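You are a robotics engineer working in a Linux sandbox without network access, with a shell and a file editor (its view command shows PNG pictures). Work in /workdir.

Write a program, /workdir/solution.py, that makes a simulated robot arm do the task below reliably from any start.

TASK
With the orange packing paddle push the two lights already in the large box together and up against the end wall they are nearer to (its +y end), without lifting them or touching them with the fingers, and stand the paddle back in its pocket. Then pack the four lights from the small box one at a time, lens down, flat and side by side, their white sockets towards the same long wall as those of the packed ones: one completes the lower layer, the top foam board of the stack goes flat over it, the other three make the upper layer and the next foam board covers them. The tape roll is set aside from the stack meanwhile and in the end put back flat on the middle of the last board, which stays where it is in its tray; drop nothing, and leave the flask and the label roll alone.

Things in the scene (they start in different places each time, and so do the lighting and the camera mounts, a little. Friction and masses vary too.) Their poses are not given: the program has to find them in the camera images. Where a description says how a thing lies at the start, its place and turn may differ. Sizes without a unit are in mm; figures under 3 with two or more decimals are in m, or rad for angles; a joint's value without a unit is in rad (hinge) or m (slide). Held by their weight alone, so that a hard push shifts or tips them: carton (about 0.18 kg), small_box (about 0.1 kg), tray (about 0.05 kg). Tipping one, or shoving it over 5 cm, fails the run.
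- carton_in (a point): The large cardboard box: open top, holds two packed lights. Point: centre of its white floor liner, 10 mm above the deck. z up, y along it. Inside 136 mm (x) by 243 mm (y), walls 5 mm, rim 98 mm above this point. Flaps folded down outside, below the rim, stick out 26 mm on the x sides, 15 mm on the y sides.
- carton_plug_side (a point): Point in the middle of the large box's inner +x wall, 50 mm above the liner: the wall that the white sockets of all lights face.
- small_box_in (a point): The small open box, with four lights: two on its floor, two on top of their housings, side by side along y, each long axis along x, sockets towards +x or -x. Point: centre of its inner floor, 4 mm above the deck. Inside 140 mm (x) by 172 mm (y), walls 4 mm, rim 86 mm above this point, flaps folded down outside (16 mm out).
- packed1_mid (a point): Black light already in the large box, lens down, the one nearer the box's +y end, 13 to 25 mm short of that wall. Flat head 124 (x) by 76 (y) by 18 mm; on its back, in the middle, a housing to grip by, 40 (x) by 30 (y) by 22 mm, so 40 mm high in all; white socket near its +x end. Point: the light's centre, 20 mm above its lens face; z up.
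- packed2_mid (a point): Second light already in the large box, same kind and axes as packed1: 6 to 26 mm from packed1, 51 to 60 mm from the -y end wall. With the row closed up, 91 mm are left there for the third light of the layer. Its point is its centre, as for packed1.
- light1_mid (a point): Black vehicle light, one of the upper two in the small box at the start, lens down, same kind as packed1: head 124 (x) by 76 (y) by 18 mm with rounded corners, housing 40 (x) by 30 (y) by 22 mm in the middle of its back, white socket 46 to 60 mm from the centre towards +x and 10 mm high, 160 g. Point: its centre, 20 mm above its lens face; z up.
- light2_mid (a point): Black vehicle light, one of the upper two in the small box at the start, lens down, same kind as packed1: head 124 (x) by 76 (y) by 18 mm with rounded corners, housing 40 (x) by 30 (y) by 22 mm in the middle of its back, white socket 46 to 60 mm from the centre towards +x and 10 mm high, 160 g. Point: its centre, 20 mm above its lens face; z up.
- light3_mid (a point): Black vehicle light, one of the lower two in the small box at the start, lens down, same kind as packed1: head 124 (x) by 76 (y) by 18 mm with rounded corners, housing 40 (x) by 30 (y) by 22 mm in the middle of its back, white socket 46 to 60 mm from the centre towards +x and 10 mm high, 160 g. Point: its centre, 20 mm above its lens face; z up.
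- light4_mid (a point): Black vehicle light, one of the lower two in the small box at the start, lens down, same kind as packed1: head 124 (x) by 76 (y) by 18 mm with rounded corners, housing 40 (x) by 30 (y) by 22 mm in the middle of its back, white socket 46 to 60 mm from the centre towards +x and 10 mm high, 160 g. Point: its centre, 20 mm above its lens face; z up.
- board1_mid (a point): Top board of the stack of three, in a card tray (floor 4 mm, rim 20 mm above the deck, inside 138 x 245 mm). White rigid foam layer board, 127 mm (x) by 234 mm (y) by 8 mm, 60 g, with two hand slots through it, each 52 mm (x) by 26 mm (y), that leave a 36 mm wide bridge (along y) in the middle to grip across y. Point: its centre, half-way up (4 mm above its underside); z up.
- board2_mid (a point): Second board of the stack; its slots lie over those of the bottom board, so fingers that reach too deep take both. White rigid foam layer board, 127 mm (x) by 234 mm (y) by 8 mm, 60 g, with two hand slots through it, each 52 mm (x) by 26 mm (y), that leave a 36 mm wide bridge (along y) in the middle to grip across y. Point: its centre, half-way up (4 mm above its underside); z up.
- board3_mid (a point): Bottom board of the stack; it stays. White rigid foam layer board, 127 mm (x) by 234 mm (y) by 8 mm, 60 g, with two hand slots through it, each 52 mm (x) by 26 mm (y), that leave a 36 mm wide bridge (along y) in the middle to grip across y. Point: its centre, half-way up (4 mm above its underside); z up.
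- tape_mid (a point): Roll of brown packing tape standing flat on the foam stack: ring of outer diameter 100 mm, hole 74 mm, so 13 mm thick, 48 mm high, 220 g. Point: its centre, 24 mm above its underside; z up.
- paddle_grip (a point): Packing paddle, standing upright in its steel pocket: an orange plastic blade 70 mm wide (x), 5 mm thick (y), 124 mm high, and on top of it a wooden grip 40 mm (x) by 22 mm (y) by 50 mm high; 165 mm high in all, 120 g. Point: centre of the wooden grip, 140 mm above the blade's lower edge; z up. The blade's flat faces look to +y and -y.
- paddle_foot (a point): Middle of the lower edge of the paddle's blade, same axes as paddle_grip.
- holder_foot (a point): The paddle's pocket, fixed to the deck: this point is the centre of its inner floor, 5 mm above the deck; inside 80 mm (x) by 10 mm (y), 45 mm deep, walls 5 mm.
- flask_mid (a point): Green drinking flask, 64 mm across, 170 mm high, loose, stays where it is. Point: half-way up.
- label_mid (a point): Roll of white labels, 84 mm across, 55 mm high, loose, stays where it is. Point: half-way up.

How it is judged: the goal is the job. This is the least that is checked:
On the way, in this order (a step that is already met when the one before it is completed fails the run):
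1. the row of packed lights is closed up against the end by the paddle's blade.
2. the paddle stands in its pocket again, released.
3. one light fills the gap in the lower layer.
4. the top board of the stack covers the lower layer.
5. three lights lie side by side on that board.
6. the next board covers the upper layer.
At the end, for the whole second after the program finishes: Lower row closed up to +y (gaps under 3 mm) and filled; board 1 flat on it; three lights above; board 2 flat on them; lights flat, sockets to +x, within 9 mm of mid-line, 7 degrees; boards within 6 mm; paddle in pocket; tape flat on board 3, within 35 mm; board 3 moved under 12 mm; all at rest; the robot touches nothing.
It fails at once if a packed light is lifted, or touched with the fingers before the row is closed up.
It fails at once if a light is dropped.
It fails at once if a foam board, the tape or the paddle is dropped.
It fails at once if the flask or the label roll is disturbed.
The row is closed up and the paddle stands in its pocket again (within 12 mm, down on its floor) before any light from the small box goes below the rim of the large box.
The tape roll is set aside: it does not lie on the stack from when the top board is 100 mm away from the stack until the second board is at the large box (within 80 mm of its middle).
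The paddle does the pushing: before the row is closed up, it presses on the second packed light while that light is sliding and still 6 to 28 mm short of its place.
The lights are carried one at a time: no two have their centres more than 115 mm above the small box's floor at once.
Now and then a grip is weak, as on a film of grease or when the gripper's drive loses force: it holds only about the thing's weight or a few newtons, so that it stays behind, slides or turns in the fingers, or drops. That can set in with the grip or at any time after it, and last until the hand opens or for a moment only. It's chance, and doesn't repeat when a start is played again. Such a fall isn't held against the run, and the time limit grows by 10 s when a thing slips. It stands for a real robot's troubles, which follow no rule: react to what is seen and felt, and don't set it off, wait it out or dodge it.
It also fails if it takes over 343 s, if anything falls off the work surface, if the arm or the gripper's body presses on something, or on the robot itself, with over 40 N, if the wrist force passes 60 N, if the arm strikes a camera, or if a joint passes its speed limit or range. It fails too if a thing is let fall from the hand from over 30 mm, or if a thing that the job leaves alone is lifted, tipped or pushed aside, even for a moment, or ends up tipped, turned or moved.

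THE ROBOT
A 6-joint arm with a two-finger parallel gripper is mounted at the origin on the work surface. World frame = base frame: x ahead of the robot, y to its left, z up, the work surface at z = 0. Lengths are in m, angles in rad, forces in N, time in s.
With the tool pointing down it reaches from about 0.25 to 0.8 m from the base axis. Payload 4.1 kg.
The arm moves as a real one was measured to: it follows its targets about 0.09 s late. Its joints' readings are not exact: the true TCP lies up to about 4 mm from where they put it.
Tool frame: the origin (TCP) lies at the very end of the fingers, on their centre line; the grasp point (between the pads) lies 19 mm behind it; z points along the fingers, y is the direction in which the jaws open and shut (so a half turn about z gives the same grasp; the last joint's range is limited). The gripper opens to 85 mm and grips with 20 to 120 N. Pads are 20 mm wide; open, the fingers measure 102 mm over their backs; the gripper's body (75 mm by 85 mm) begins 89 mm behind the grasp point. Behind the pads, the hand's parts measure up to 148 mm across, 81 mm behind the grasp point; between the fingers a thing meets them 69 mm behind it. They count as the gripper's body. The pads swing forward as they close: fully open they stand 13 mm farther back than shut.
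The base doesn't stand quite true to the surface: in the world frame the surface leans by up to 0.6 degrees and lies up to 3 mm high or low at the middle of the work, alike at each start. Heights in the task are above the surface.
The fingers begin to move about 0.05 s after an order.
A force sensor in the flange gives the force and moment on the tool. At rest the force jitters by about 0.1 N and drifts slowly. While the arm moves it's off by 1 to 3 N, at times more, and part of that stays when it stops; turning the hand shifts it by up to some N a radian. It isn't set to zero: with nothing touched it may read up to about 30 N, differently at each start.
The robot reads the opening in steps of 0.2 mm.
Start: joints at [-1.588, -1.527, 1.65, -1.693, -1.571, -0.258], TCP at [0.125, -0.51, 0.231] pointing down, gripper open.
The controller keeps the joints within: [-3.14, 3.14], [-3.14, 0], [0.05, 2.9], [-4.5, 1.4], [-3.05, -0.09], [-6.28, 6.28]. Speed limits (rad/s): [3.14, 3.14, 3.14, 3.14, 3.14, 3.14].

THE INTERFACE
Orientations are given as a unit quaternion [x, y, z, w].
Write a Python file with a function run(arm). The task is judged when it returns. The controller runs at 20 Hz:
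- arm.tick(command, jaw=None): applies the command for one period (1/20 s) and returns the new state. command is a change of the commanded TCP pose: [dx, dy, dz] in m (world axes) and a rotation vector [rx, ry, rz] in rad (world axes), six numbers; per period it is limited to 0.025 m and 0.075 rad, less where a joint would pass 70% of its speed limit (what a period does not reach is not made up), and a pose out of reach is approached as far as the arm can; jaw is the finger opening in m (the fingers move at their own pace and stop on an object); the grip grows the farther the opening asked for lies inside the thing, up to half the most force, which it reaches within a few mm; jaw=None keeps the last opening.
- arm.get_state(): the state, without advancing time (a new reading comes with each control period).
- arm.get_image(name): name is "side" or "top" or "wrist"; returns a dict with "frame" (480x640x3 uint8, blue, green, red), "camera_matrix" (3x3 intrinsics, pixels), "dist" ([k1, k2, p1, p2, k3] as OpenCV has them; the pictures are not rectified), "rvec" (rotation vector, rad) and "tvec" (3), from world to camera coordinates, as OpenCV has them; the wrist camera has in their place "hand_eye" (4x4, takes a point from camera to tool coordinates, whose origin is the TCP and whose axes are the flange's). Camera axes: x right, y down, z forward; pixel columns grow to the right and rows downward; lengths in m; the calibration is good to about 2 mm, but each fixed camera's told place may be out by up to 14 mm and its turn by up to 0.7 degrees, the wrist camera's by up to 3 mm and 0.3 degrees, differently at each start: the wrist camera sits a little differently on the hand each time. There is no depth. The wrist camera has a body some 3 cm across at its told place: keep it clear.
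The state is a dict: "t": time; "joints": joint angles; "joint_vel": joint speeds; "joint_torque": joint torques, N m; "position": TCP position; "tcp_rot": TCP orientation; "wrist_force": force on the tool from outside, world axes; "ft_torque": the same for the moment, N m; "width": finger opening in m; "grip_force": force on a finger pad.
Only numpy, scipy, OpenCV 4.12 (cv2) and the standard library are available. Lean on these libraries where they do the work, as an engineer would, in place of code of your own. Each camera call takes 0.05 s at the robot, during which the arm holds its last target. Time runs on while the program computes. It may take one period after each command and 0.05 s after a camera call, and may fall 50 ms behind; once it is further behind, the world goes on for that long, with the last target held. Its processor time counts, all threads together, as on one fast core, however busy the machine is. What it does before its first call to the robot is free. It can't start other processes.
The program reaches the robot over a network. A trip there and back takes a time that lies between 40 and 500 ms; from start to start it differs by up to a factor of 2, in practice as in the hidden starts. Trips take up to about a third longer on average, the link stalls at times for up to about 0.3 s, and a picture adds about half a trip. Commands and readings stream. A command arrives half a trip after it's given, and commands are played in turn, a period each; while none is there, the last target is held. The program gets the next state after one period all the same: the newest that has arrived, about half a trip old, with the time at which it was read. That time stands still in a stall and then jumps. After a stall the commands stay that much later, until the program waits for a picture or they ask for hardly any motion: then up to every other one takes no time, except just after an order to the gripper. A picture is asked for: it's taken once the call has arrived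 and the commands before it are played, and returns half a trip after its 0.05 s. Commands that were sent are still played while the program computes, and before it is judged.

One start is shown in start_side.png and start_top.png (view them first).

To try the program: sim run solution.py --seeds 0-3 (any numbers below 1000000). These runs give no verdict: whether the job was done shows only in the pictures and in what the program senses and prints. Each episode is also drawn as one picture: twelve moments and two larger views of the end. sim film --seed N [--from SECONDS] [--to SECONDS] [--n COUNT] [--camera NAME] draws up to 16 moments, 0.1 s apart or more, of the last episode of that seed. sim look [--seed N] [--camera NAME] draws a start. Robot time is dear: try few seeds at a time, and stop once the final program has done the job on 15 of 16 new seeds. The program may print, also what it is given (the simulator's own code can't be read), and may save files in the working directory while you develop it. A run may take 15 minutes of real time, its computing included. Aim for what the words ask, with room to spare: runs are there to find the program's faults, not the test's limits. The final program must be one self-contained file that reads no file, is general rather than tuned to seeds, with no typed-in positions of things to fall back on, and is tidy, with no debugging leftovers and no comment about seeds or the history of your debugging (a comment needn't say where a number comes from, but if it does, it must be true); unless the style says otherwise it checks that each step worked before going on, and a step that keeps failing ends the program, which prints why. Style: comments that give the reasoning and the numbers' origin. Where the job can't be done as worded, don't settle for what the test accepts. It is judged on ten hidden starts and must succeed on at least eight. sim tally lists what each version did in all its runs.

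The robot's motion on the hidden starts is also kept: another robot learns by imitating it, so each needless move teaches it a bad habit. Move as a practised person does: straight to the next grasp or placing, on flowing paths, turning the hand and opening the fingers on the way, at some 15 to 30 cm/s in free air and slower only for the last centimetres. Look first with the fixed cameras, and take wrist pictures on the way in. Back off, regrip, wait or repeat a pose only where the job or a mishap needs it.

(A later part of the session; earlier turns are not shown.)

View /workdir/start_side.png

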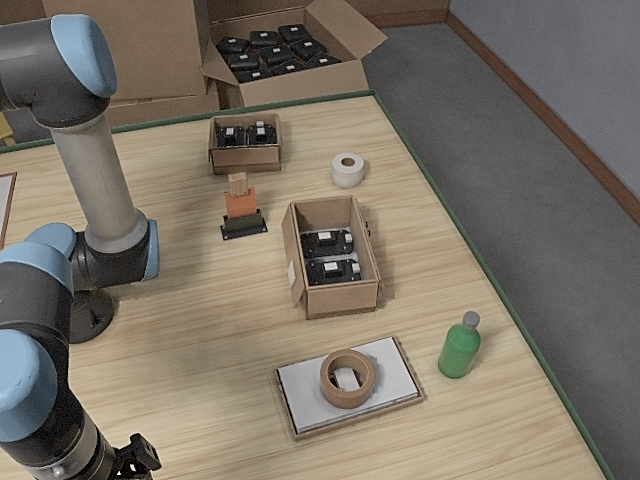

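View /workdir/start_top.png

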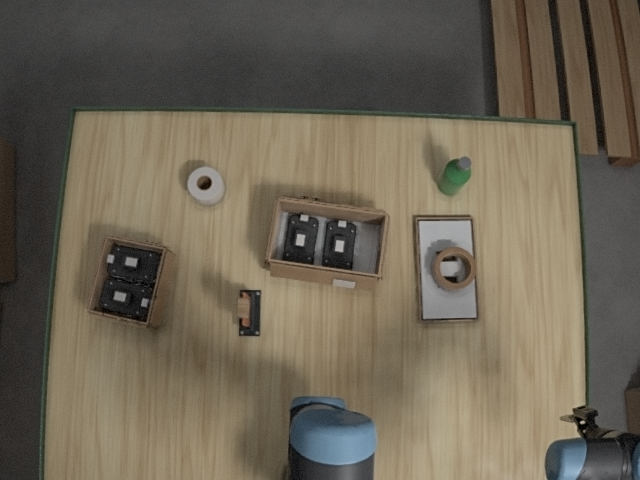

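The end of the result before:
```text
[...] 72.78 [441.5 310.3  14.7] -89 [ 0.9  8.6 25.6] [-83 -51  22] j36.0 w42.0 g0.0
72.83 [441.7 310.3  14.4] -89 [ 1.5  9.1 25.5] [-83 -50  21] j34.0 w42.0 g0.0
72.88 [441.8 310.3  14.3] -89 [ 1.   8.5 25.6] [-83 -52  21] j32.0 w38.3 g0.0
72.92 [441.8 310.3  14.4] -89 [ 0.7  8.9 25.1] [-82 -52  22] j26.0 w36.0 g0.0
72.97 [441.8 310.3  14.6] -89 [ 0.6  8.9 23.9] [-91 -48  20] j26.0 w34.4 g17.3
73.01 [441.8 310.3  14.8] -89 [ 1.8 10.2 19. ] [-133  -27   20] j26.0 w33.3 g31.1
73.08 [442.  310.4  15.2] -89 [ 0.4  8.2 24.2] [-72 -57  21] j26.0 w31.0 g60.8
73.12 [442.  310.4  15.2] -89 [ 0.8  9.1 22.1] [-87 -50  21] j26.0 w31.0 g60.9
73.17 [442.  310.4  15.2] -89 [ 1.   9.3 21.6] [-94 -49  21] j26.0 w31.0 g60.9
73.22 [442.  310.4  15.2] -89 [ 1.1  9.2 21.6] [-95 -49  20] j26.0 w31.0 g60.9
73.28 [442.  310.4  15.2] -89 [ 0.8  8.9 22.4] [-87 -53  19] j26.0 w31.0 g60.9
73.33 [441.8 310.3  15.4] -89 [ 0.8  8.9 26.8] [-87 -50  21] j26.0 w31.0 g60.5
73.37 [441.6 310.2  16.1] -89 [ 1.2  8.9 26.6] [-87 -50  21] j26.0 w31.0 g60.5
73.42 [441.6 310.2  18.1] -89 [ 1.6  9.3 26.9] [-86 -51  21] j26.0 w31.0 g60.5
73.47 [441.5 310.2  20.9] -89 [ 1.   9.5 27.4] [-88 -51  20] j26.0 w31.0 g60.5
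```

```bash
cd /workdir && sim run solution.py --seeds 212-215 && python3 - <<'P'
import cv2,glob,numpy as np
for name,seeds in (('a',range(200,208)),('b',range(208,216))):
    rows=[]
    for s in seeds:
        f=sorted(glob.glob(f'pics/film_*_{s}.png'))[-1]
        im=cv2.imread(f)[675:]
        im=cv2.resize(im,None,fx=0.75,fy=0.75,interpolation=cv2.INTER_AREA)
        cv2.putText(im,str(s),(5,40),0,0.8,(0,255,255),2)
        rows.append(im)
    cv2.imwrite(f'dev/ends_{name}.png',np.vstack([np.hstack(rows[i:i+2]) for i in range(0,8,2)]))
P
```

```text
seed 212: ran (85.19 s, 0.35 s of it while the program computed)
  peaks (forces smoothed over 0.04 s; joint_speed as a share of its limit): {'wrist_N': 4.13, 'joint_speed': 0.49}
  printed:
    gaps in the row: 19.4 and 14.6 mm
    gaps in the row: -0.1 and -0.0 mm
    the paddle stands in its pocket
    the light lies 0.6 mm and 0.1 degrees from its place
    the tape is set aside
    the board lies 1.2 mm and 0.2 degrees from its place
    the light lies 0.9 mm and 0.1 degrees from its place
    the light lies 1.4 mm and 0.0 degrees from its place
    the light lies 1.2 mm and 0.1 degrees from its place
    the board lies 1.8 mm and 0.1 degrees from its place
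    the tape lies 1.0 mm from the middle of the last board
    done
seed 213: ran (80.26 s, 0.33 s of it while the program computed)
  peaks (forces smoothed over 0.04 s; joint_speed as a share of its limit): {'wrist_N': 5.13, 'joint_speed': 0.51}
  printed:
    gaps in the row: 21.3 and 12.8 mm
    gaps in the row: 0.1 and -0.0 mm
    the paddle stands in its pocket
    the light lies 0.8 mm and 0.4 degrees from its place
    the tape is set aside
    the board lies 0.3 mm and 0.1 degrees from its place
    the light lies 0.5 mm and 0.1 degrees from its place
    the light lies 1.2 mm and 0.1 degrees from its place
    the light lies 0.6 mm and 0.2 degrees from its place
    the board lies 0.8 mm and 0.1 degrees from its place
    the tape lies 0.7 mm from the middle of the last board
    done
seed 214: ran (80.24 s, 0.43 s of it while the program computed)
  peaks (forces smoothed over 0.04 s; joint_speed as a share of its limit): {'wrist_N': 5.7, 'joint_speed': 0.49}
  printed:
    gaps in the row: 16.6 and 20.2 mm
    gaps in the row: 0.7 and 0.1 mm
    the paddle stands in its pocket
    the light lies 0.5 mm and 0.2 degrees from its place
    the tape is set aside
    the board lies 1.2 mm and 0.0 degrees from its place
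    the light lies 0.9 mm and 0.1 degrees from its place
    the light has moved 4 mm and turned 1 degrees in the fingers
    setting the light down to grip it afresh
    the light lies 1.3 mm and 0.1 degrees from its place
    the light lies 0.3 mm and 0.0 degrees from its place
    the board lies 1.3 mm and 0.0 degrees from its place
    the tape lies 1.7 mm from the middle of the last board
    done
seed 215: ran (89.14 s, 0.71 s of it while the program computed)
  peaks (forces smoothed over 0.04 s; joint_speed as a share of its limit): {'wrist_N': 9.07, 'joint_speed': 0.49}
  printed:
    gaps in the row: 18.7 and 16.4 mm
    gaps in the row: -0.0 and 0.0 mm
    the paddle stands in its pocket
    the light has moved 5 mm and turned 0 degrees in the fingers
    setting the light down to grip it afresh
    the light lies 0.7 mm and 0.1 degrees from its place
    the tape is set aside
    the board has moved 1 mm and turned 0 degrees in the fingers
    setting the board down to grip it afresh
    the board lies 1.1 mm and 0.1 degrees from its place
    the light has moved 2 mm and turned 0 degrees in the fingers
    setting the light down to grip it afresh
    the light lies 0.8 mm and 0.1 degrees from its place
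    the light lies 0.6 mm and 0.4 degrees from its place
    the light lies 0.9 mm and 0.1 degrees from its place
    the board lies 1.7 mm and 0.1 degrees from its place
    the tape lies 0.9 mm from the middle of the last board
    done
seed 212 drawn, picture: /workdir/pics/film_116_212.png
seed 213 drawn, picture: /workdir/pics/film_116_213.png
seed 214 drawn, picture: /workdir/pics/film_116_214.png
seed 215 drawn, picture: /workdir/pics/film_116_215.png
4 run
```

View /workdir/dev/ends_a.png

View /workdir/dev/ends_b.png

```bash
cd /workdir && sim tally | tail -40; grep -h "from its place" dev/L208.txt dev/L209.txt dev/L210.txt dev/L211.txt | awk '{print $6, $9}' | sort -n | tail -2; grep -n -i "seed\|debug\|open(" solution.py
```

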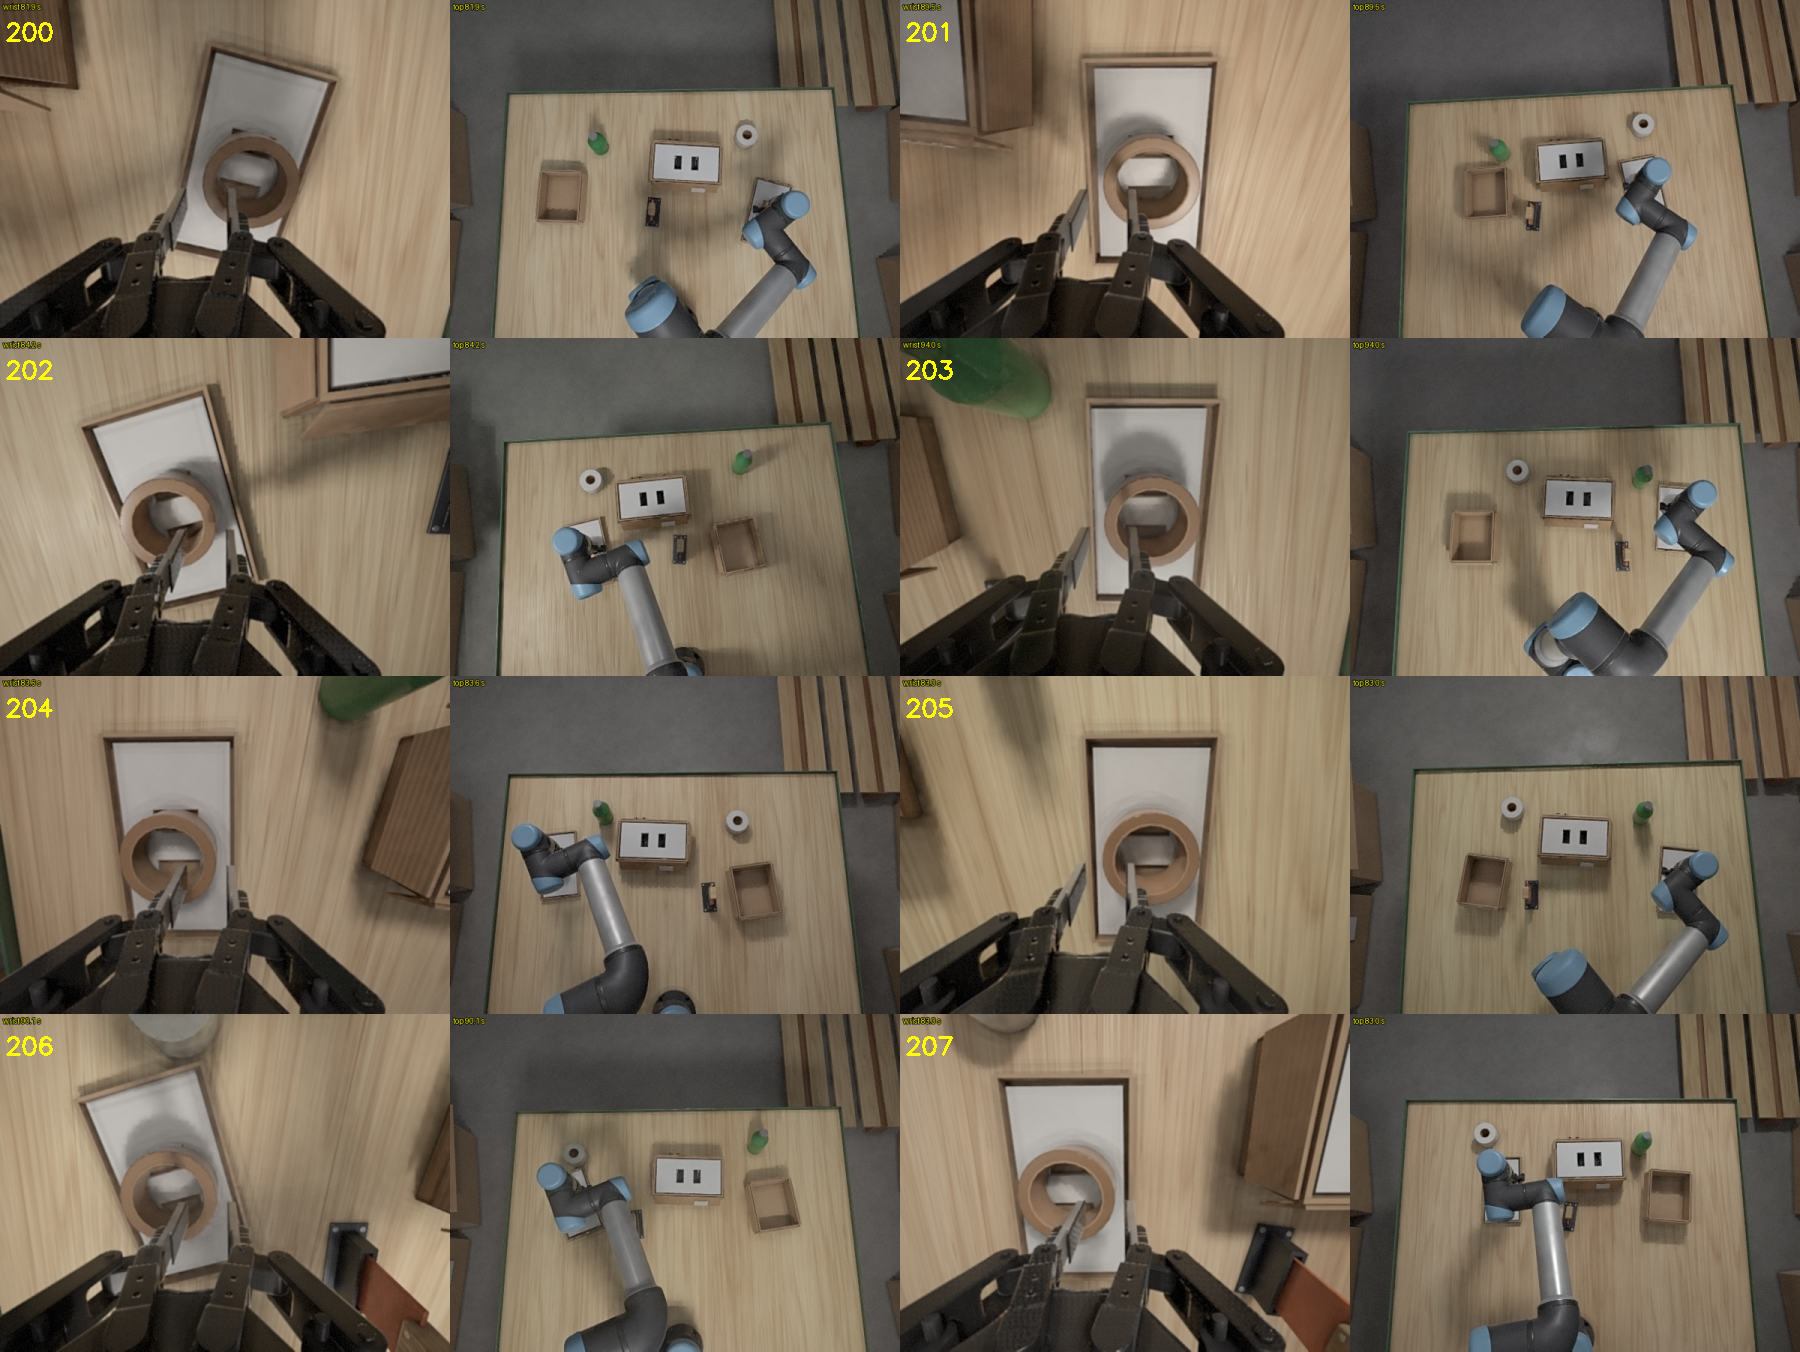

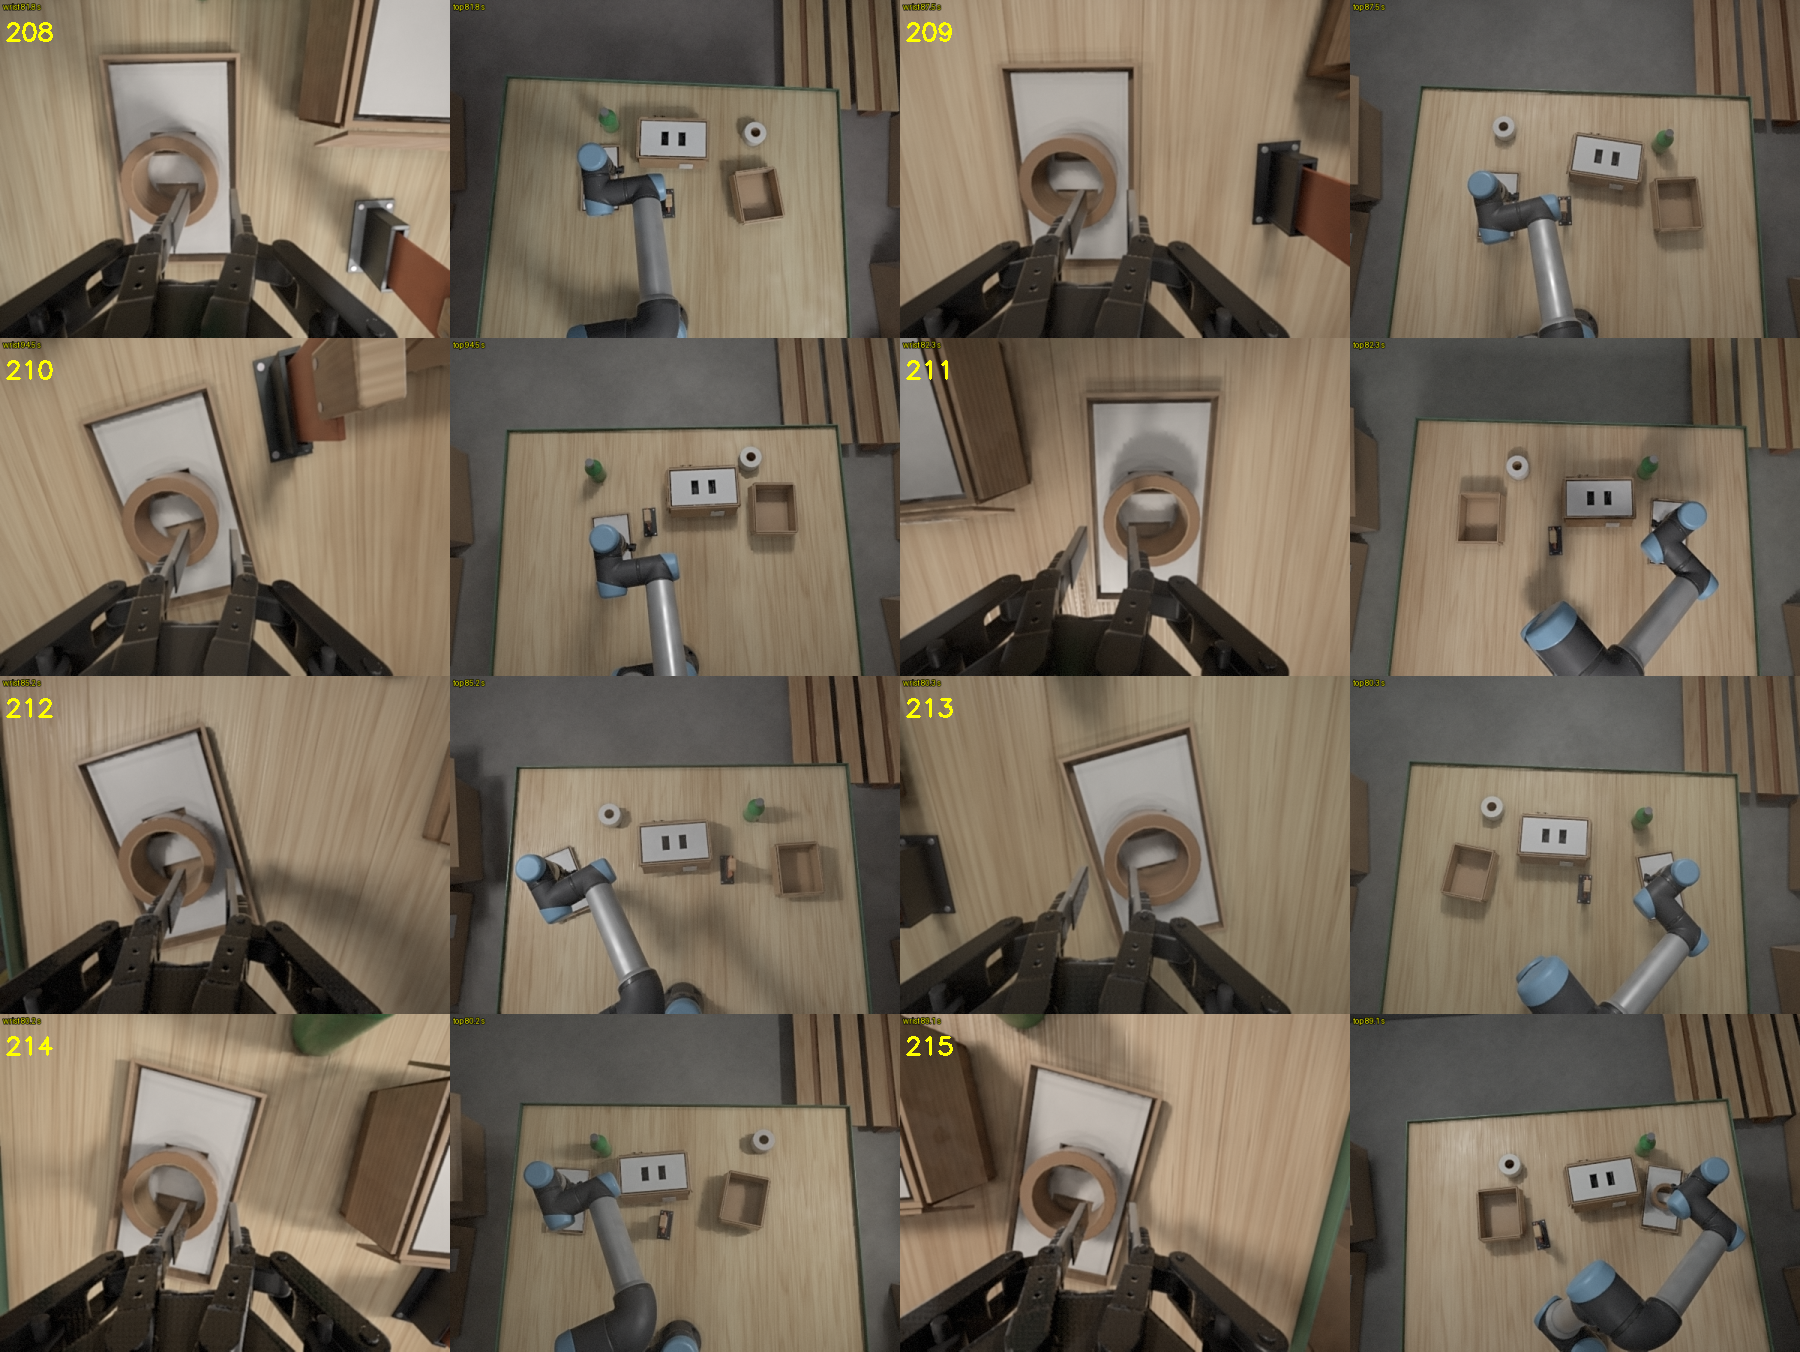

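```text
versions 1-21: 52 runs
version 22, dev/run.py: 1 runs, on seeds 20; peak wrist force 3 N, highest fall 91 mm, largest shift of a thing to be left alone 3 mm
version 23, dev/run.py: 1 runs, on seeds 22; peak wrist force 51 N, highest fall 107 mm, largest shift of a thing to be left alone 9 mm
version 24, dev/run.py: 1 runs, on seeds 23; peak wrist force 2 N, highest fall 93 mm, largest shift of a thing to be left alone 2 mm
version 25, dev/run.py: 1 runs, on seeds 22; peak wrist force 9 N, highest fall 84 mm, largest shift of a thing to be left alone 14 mm
version 26, dev/run.py: 1 runs, on seeds 24; peak wrist force 34 N, highest fall 106 mm, largest shift of a thing to be left alone 3 mm
version 27, dev/run.py: 3 runs, on seeds 25-27; peak wrist force 62 N, highest fall 69 mm, largest shift of a thing to be left alone 7 mm
version 28, dev/run.py: 2 runs, on seeds 28-29; peak wrist force 11 N, highest fall 81 mm, largest shift of a thing to be left alone 14 mm
version 29, dev/probe2.py: 36 runs, on seeds 100-135; peak wrist force 0 N, highest fall 0 mm, largest shift of a thing to be left alone 0 mm
version 30, dev/run.py: 1 runs, on seeds 121; peak wrist force 16 N, highest fall 0 mm, largest shift of a thing to be left alone 4 mm
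version 31, dev/run.py: 1 runs, on seeds 117; peak wrist force 18 N, highest fall 7 mm, largest shift of a thing to be left alone 4 mm
version 32, solution.py as it stands: 12 runs, on seeds 200-207,212-215; peak wrist force 15 N, highest fall 1 mm, largest shift of a thing to be left alone 4 mm
version 33, dev/run.py: 4 runs, on seeds 208-211; peak wrist force 12 N, highest fall 1 mm, largest shift of a thing to be left alone 5 mm
1.5 0.0
1.7 0.0
1330:    def put_in_the_open(self, T):
1350:        self.put_in_the_open(place)
1657:            self.put_in_the_open(pose(*place()[:3, 3], yaw_of(self.load_pose())))
```

```bash
cd /workdir && for s in 208 209 210 211; do for c in top side; do sim film --seed $s --from 0 --n 2 --camera $c; done; done; python3 - <<'P'
import glob,cv2
for f in sorted(glob.glob('pics/part_*_2[01]*.png')): print(f,cv2.imread(f).shape)
P
```

```text
picture: /workdir/pics/part_5_208.png
picture: /workdir/pics/part_6_208.png
picture: /workdir/pics/part_7_209.png
picture: /workdir/pics/part_8_209.png
picture: /workdir/pics/part_9_210.png
picture: /workdir/pics/part_10_210.png
picture: /workdir/pics/part_11_211.png
picture: /workdir/pics/part_12_211.png
pics/part_10_210.png (450, 1200, 3)
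pics/part_11_211.png (450, 1200, 3)
pics/part_12_211.png (450, 1200, 3)
pics/part_2_20.png (675, 1200, 3)
pics/part_4_201.png (900, 1200, 3)
pics/part_5_208.png (450, 1200, 3)
pics/part_6_208.png (450, 1200, 3)
pics/part_7_209.png (450, 1200, 3)
pics/part_8_209.png (450, 1200, 3)
pics/part_9_210.png (450, 1200, 3)
```

```bash
cd /workdir && python3 - <<'P'
import glob,cv2,numpy as np
rows=[]
for f in ['pics/part_5_208.png','pics/part_7_209.png','pics/part_9_210.png','pics/part_11_211.png']:
    im=cv2.imread(f); a,b=im[:,:600],im[:,600:]
    d=np.clip(128+2*(b.astype(int)-a),0,255).astype(np.uint8)
    rows.append(cv2.resize(d[110:320,130:480],None,fx=2.6,fy=2.6,interpolation=cv2.INTER_CUBIC))
cv2.imwrite('dev/m.png',np.vstack([np.hstack(rows[:2]),np.hstack(rows[2:])]))
P
```

View /workdir/dev/m.png

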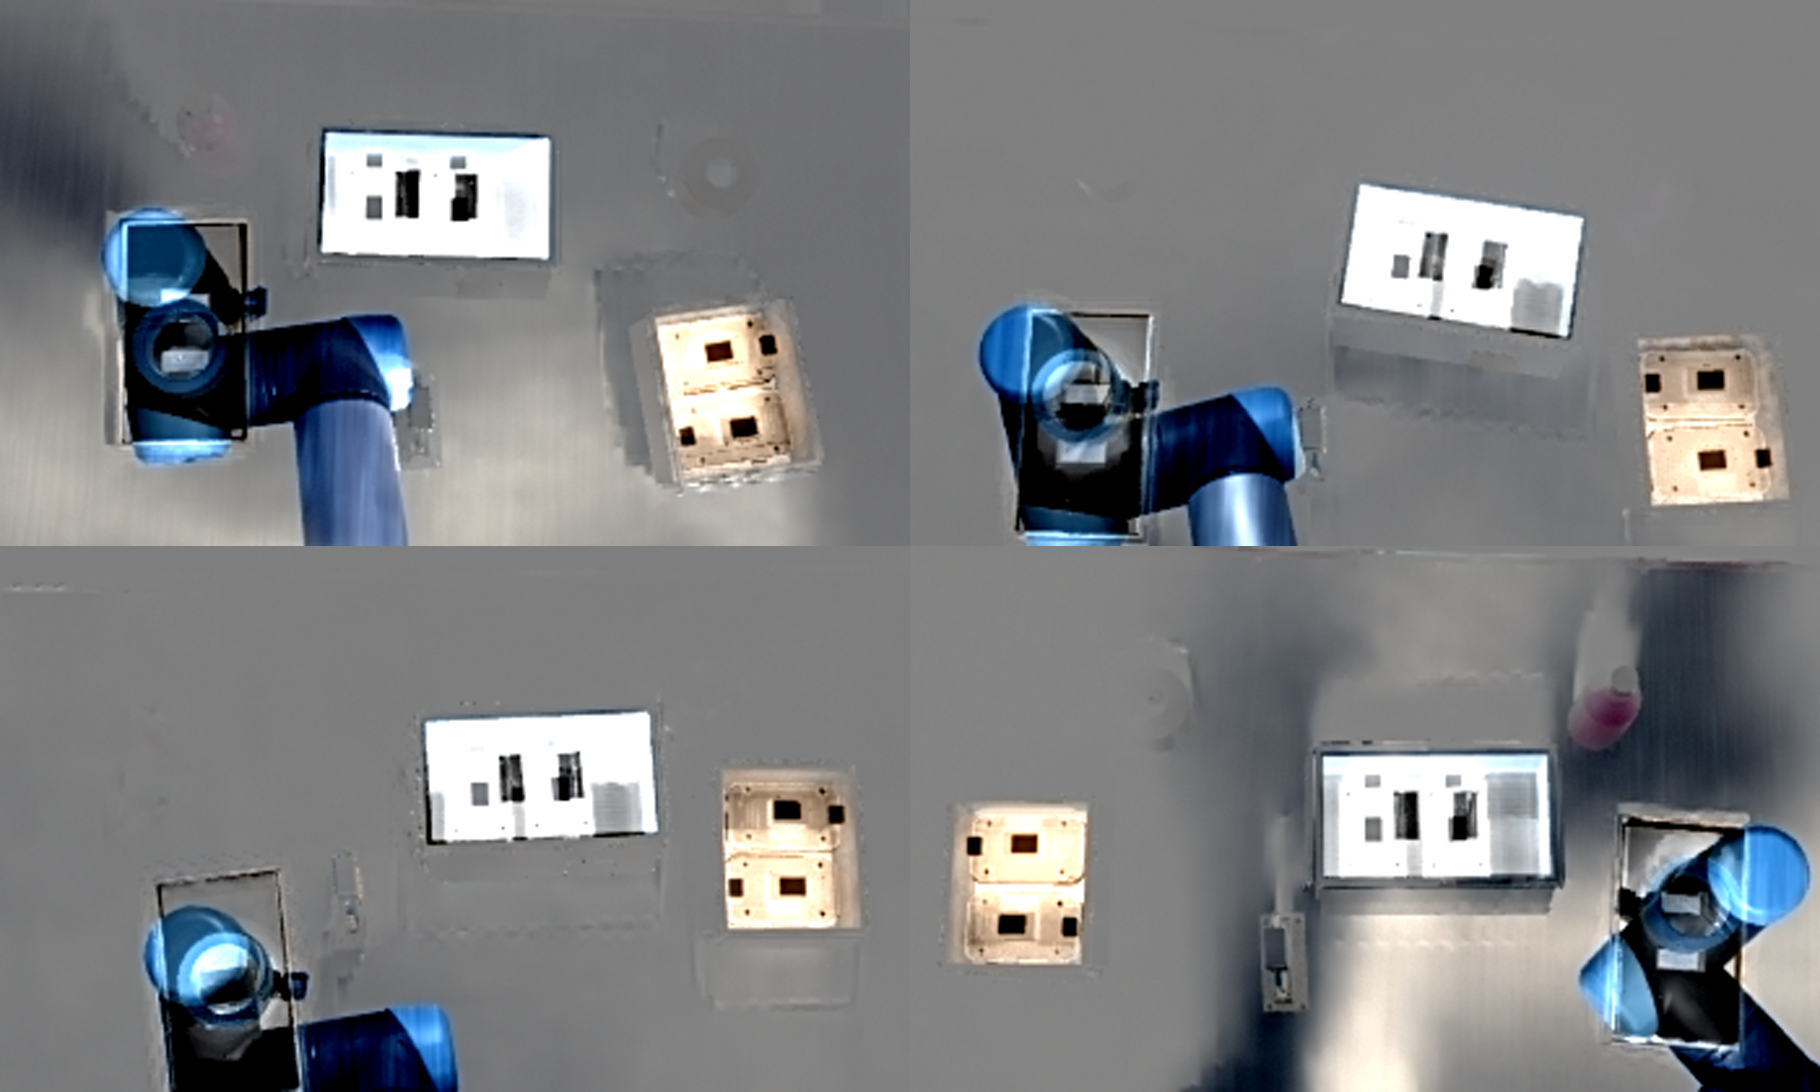

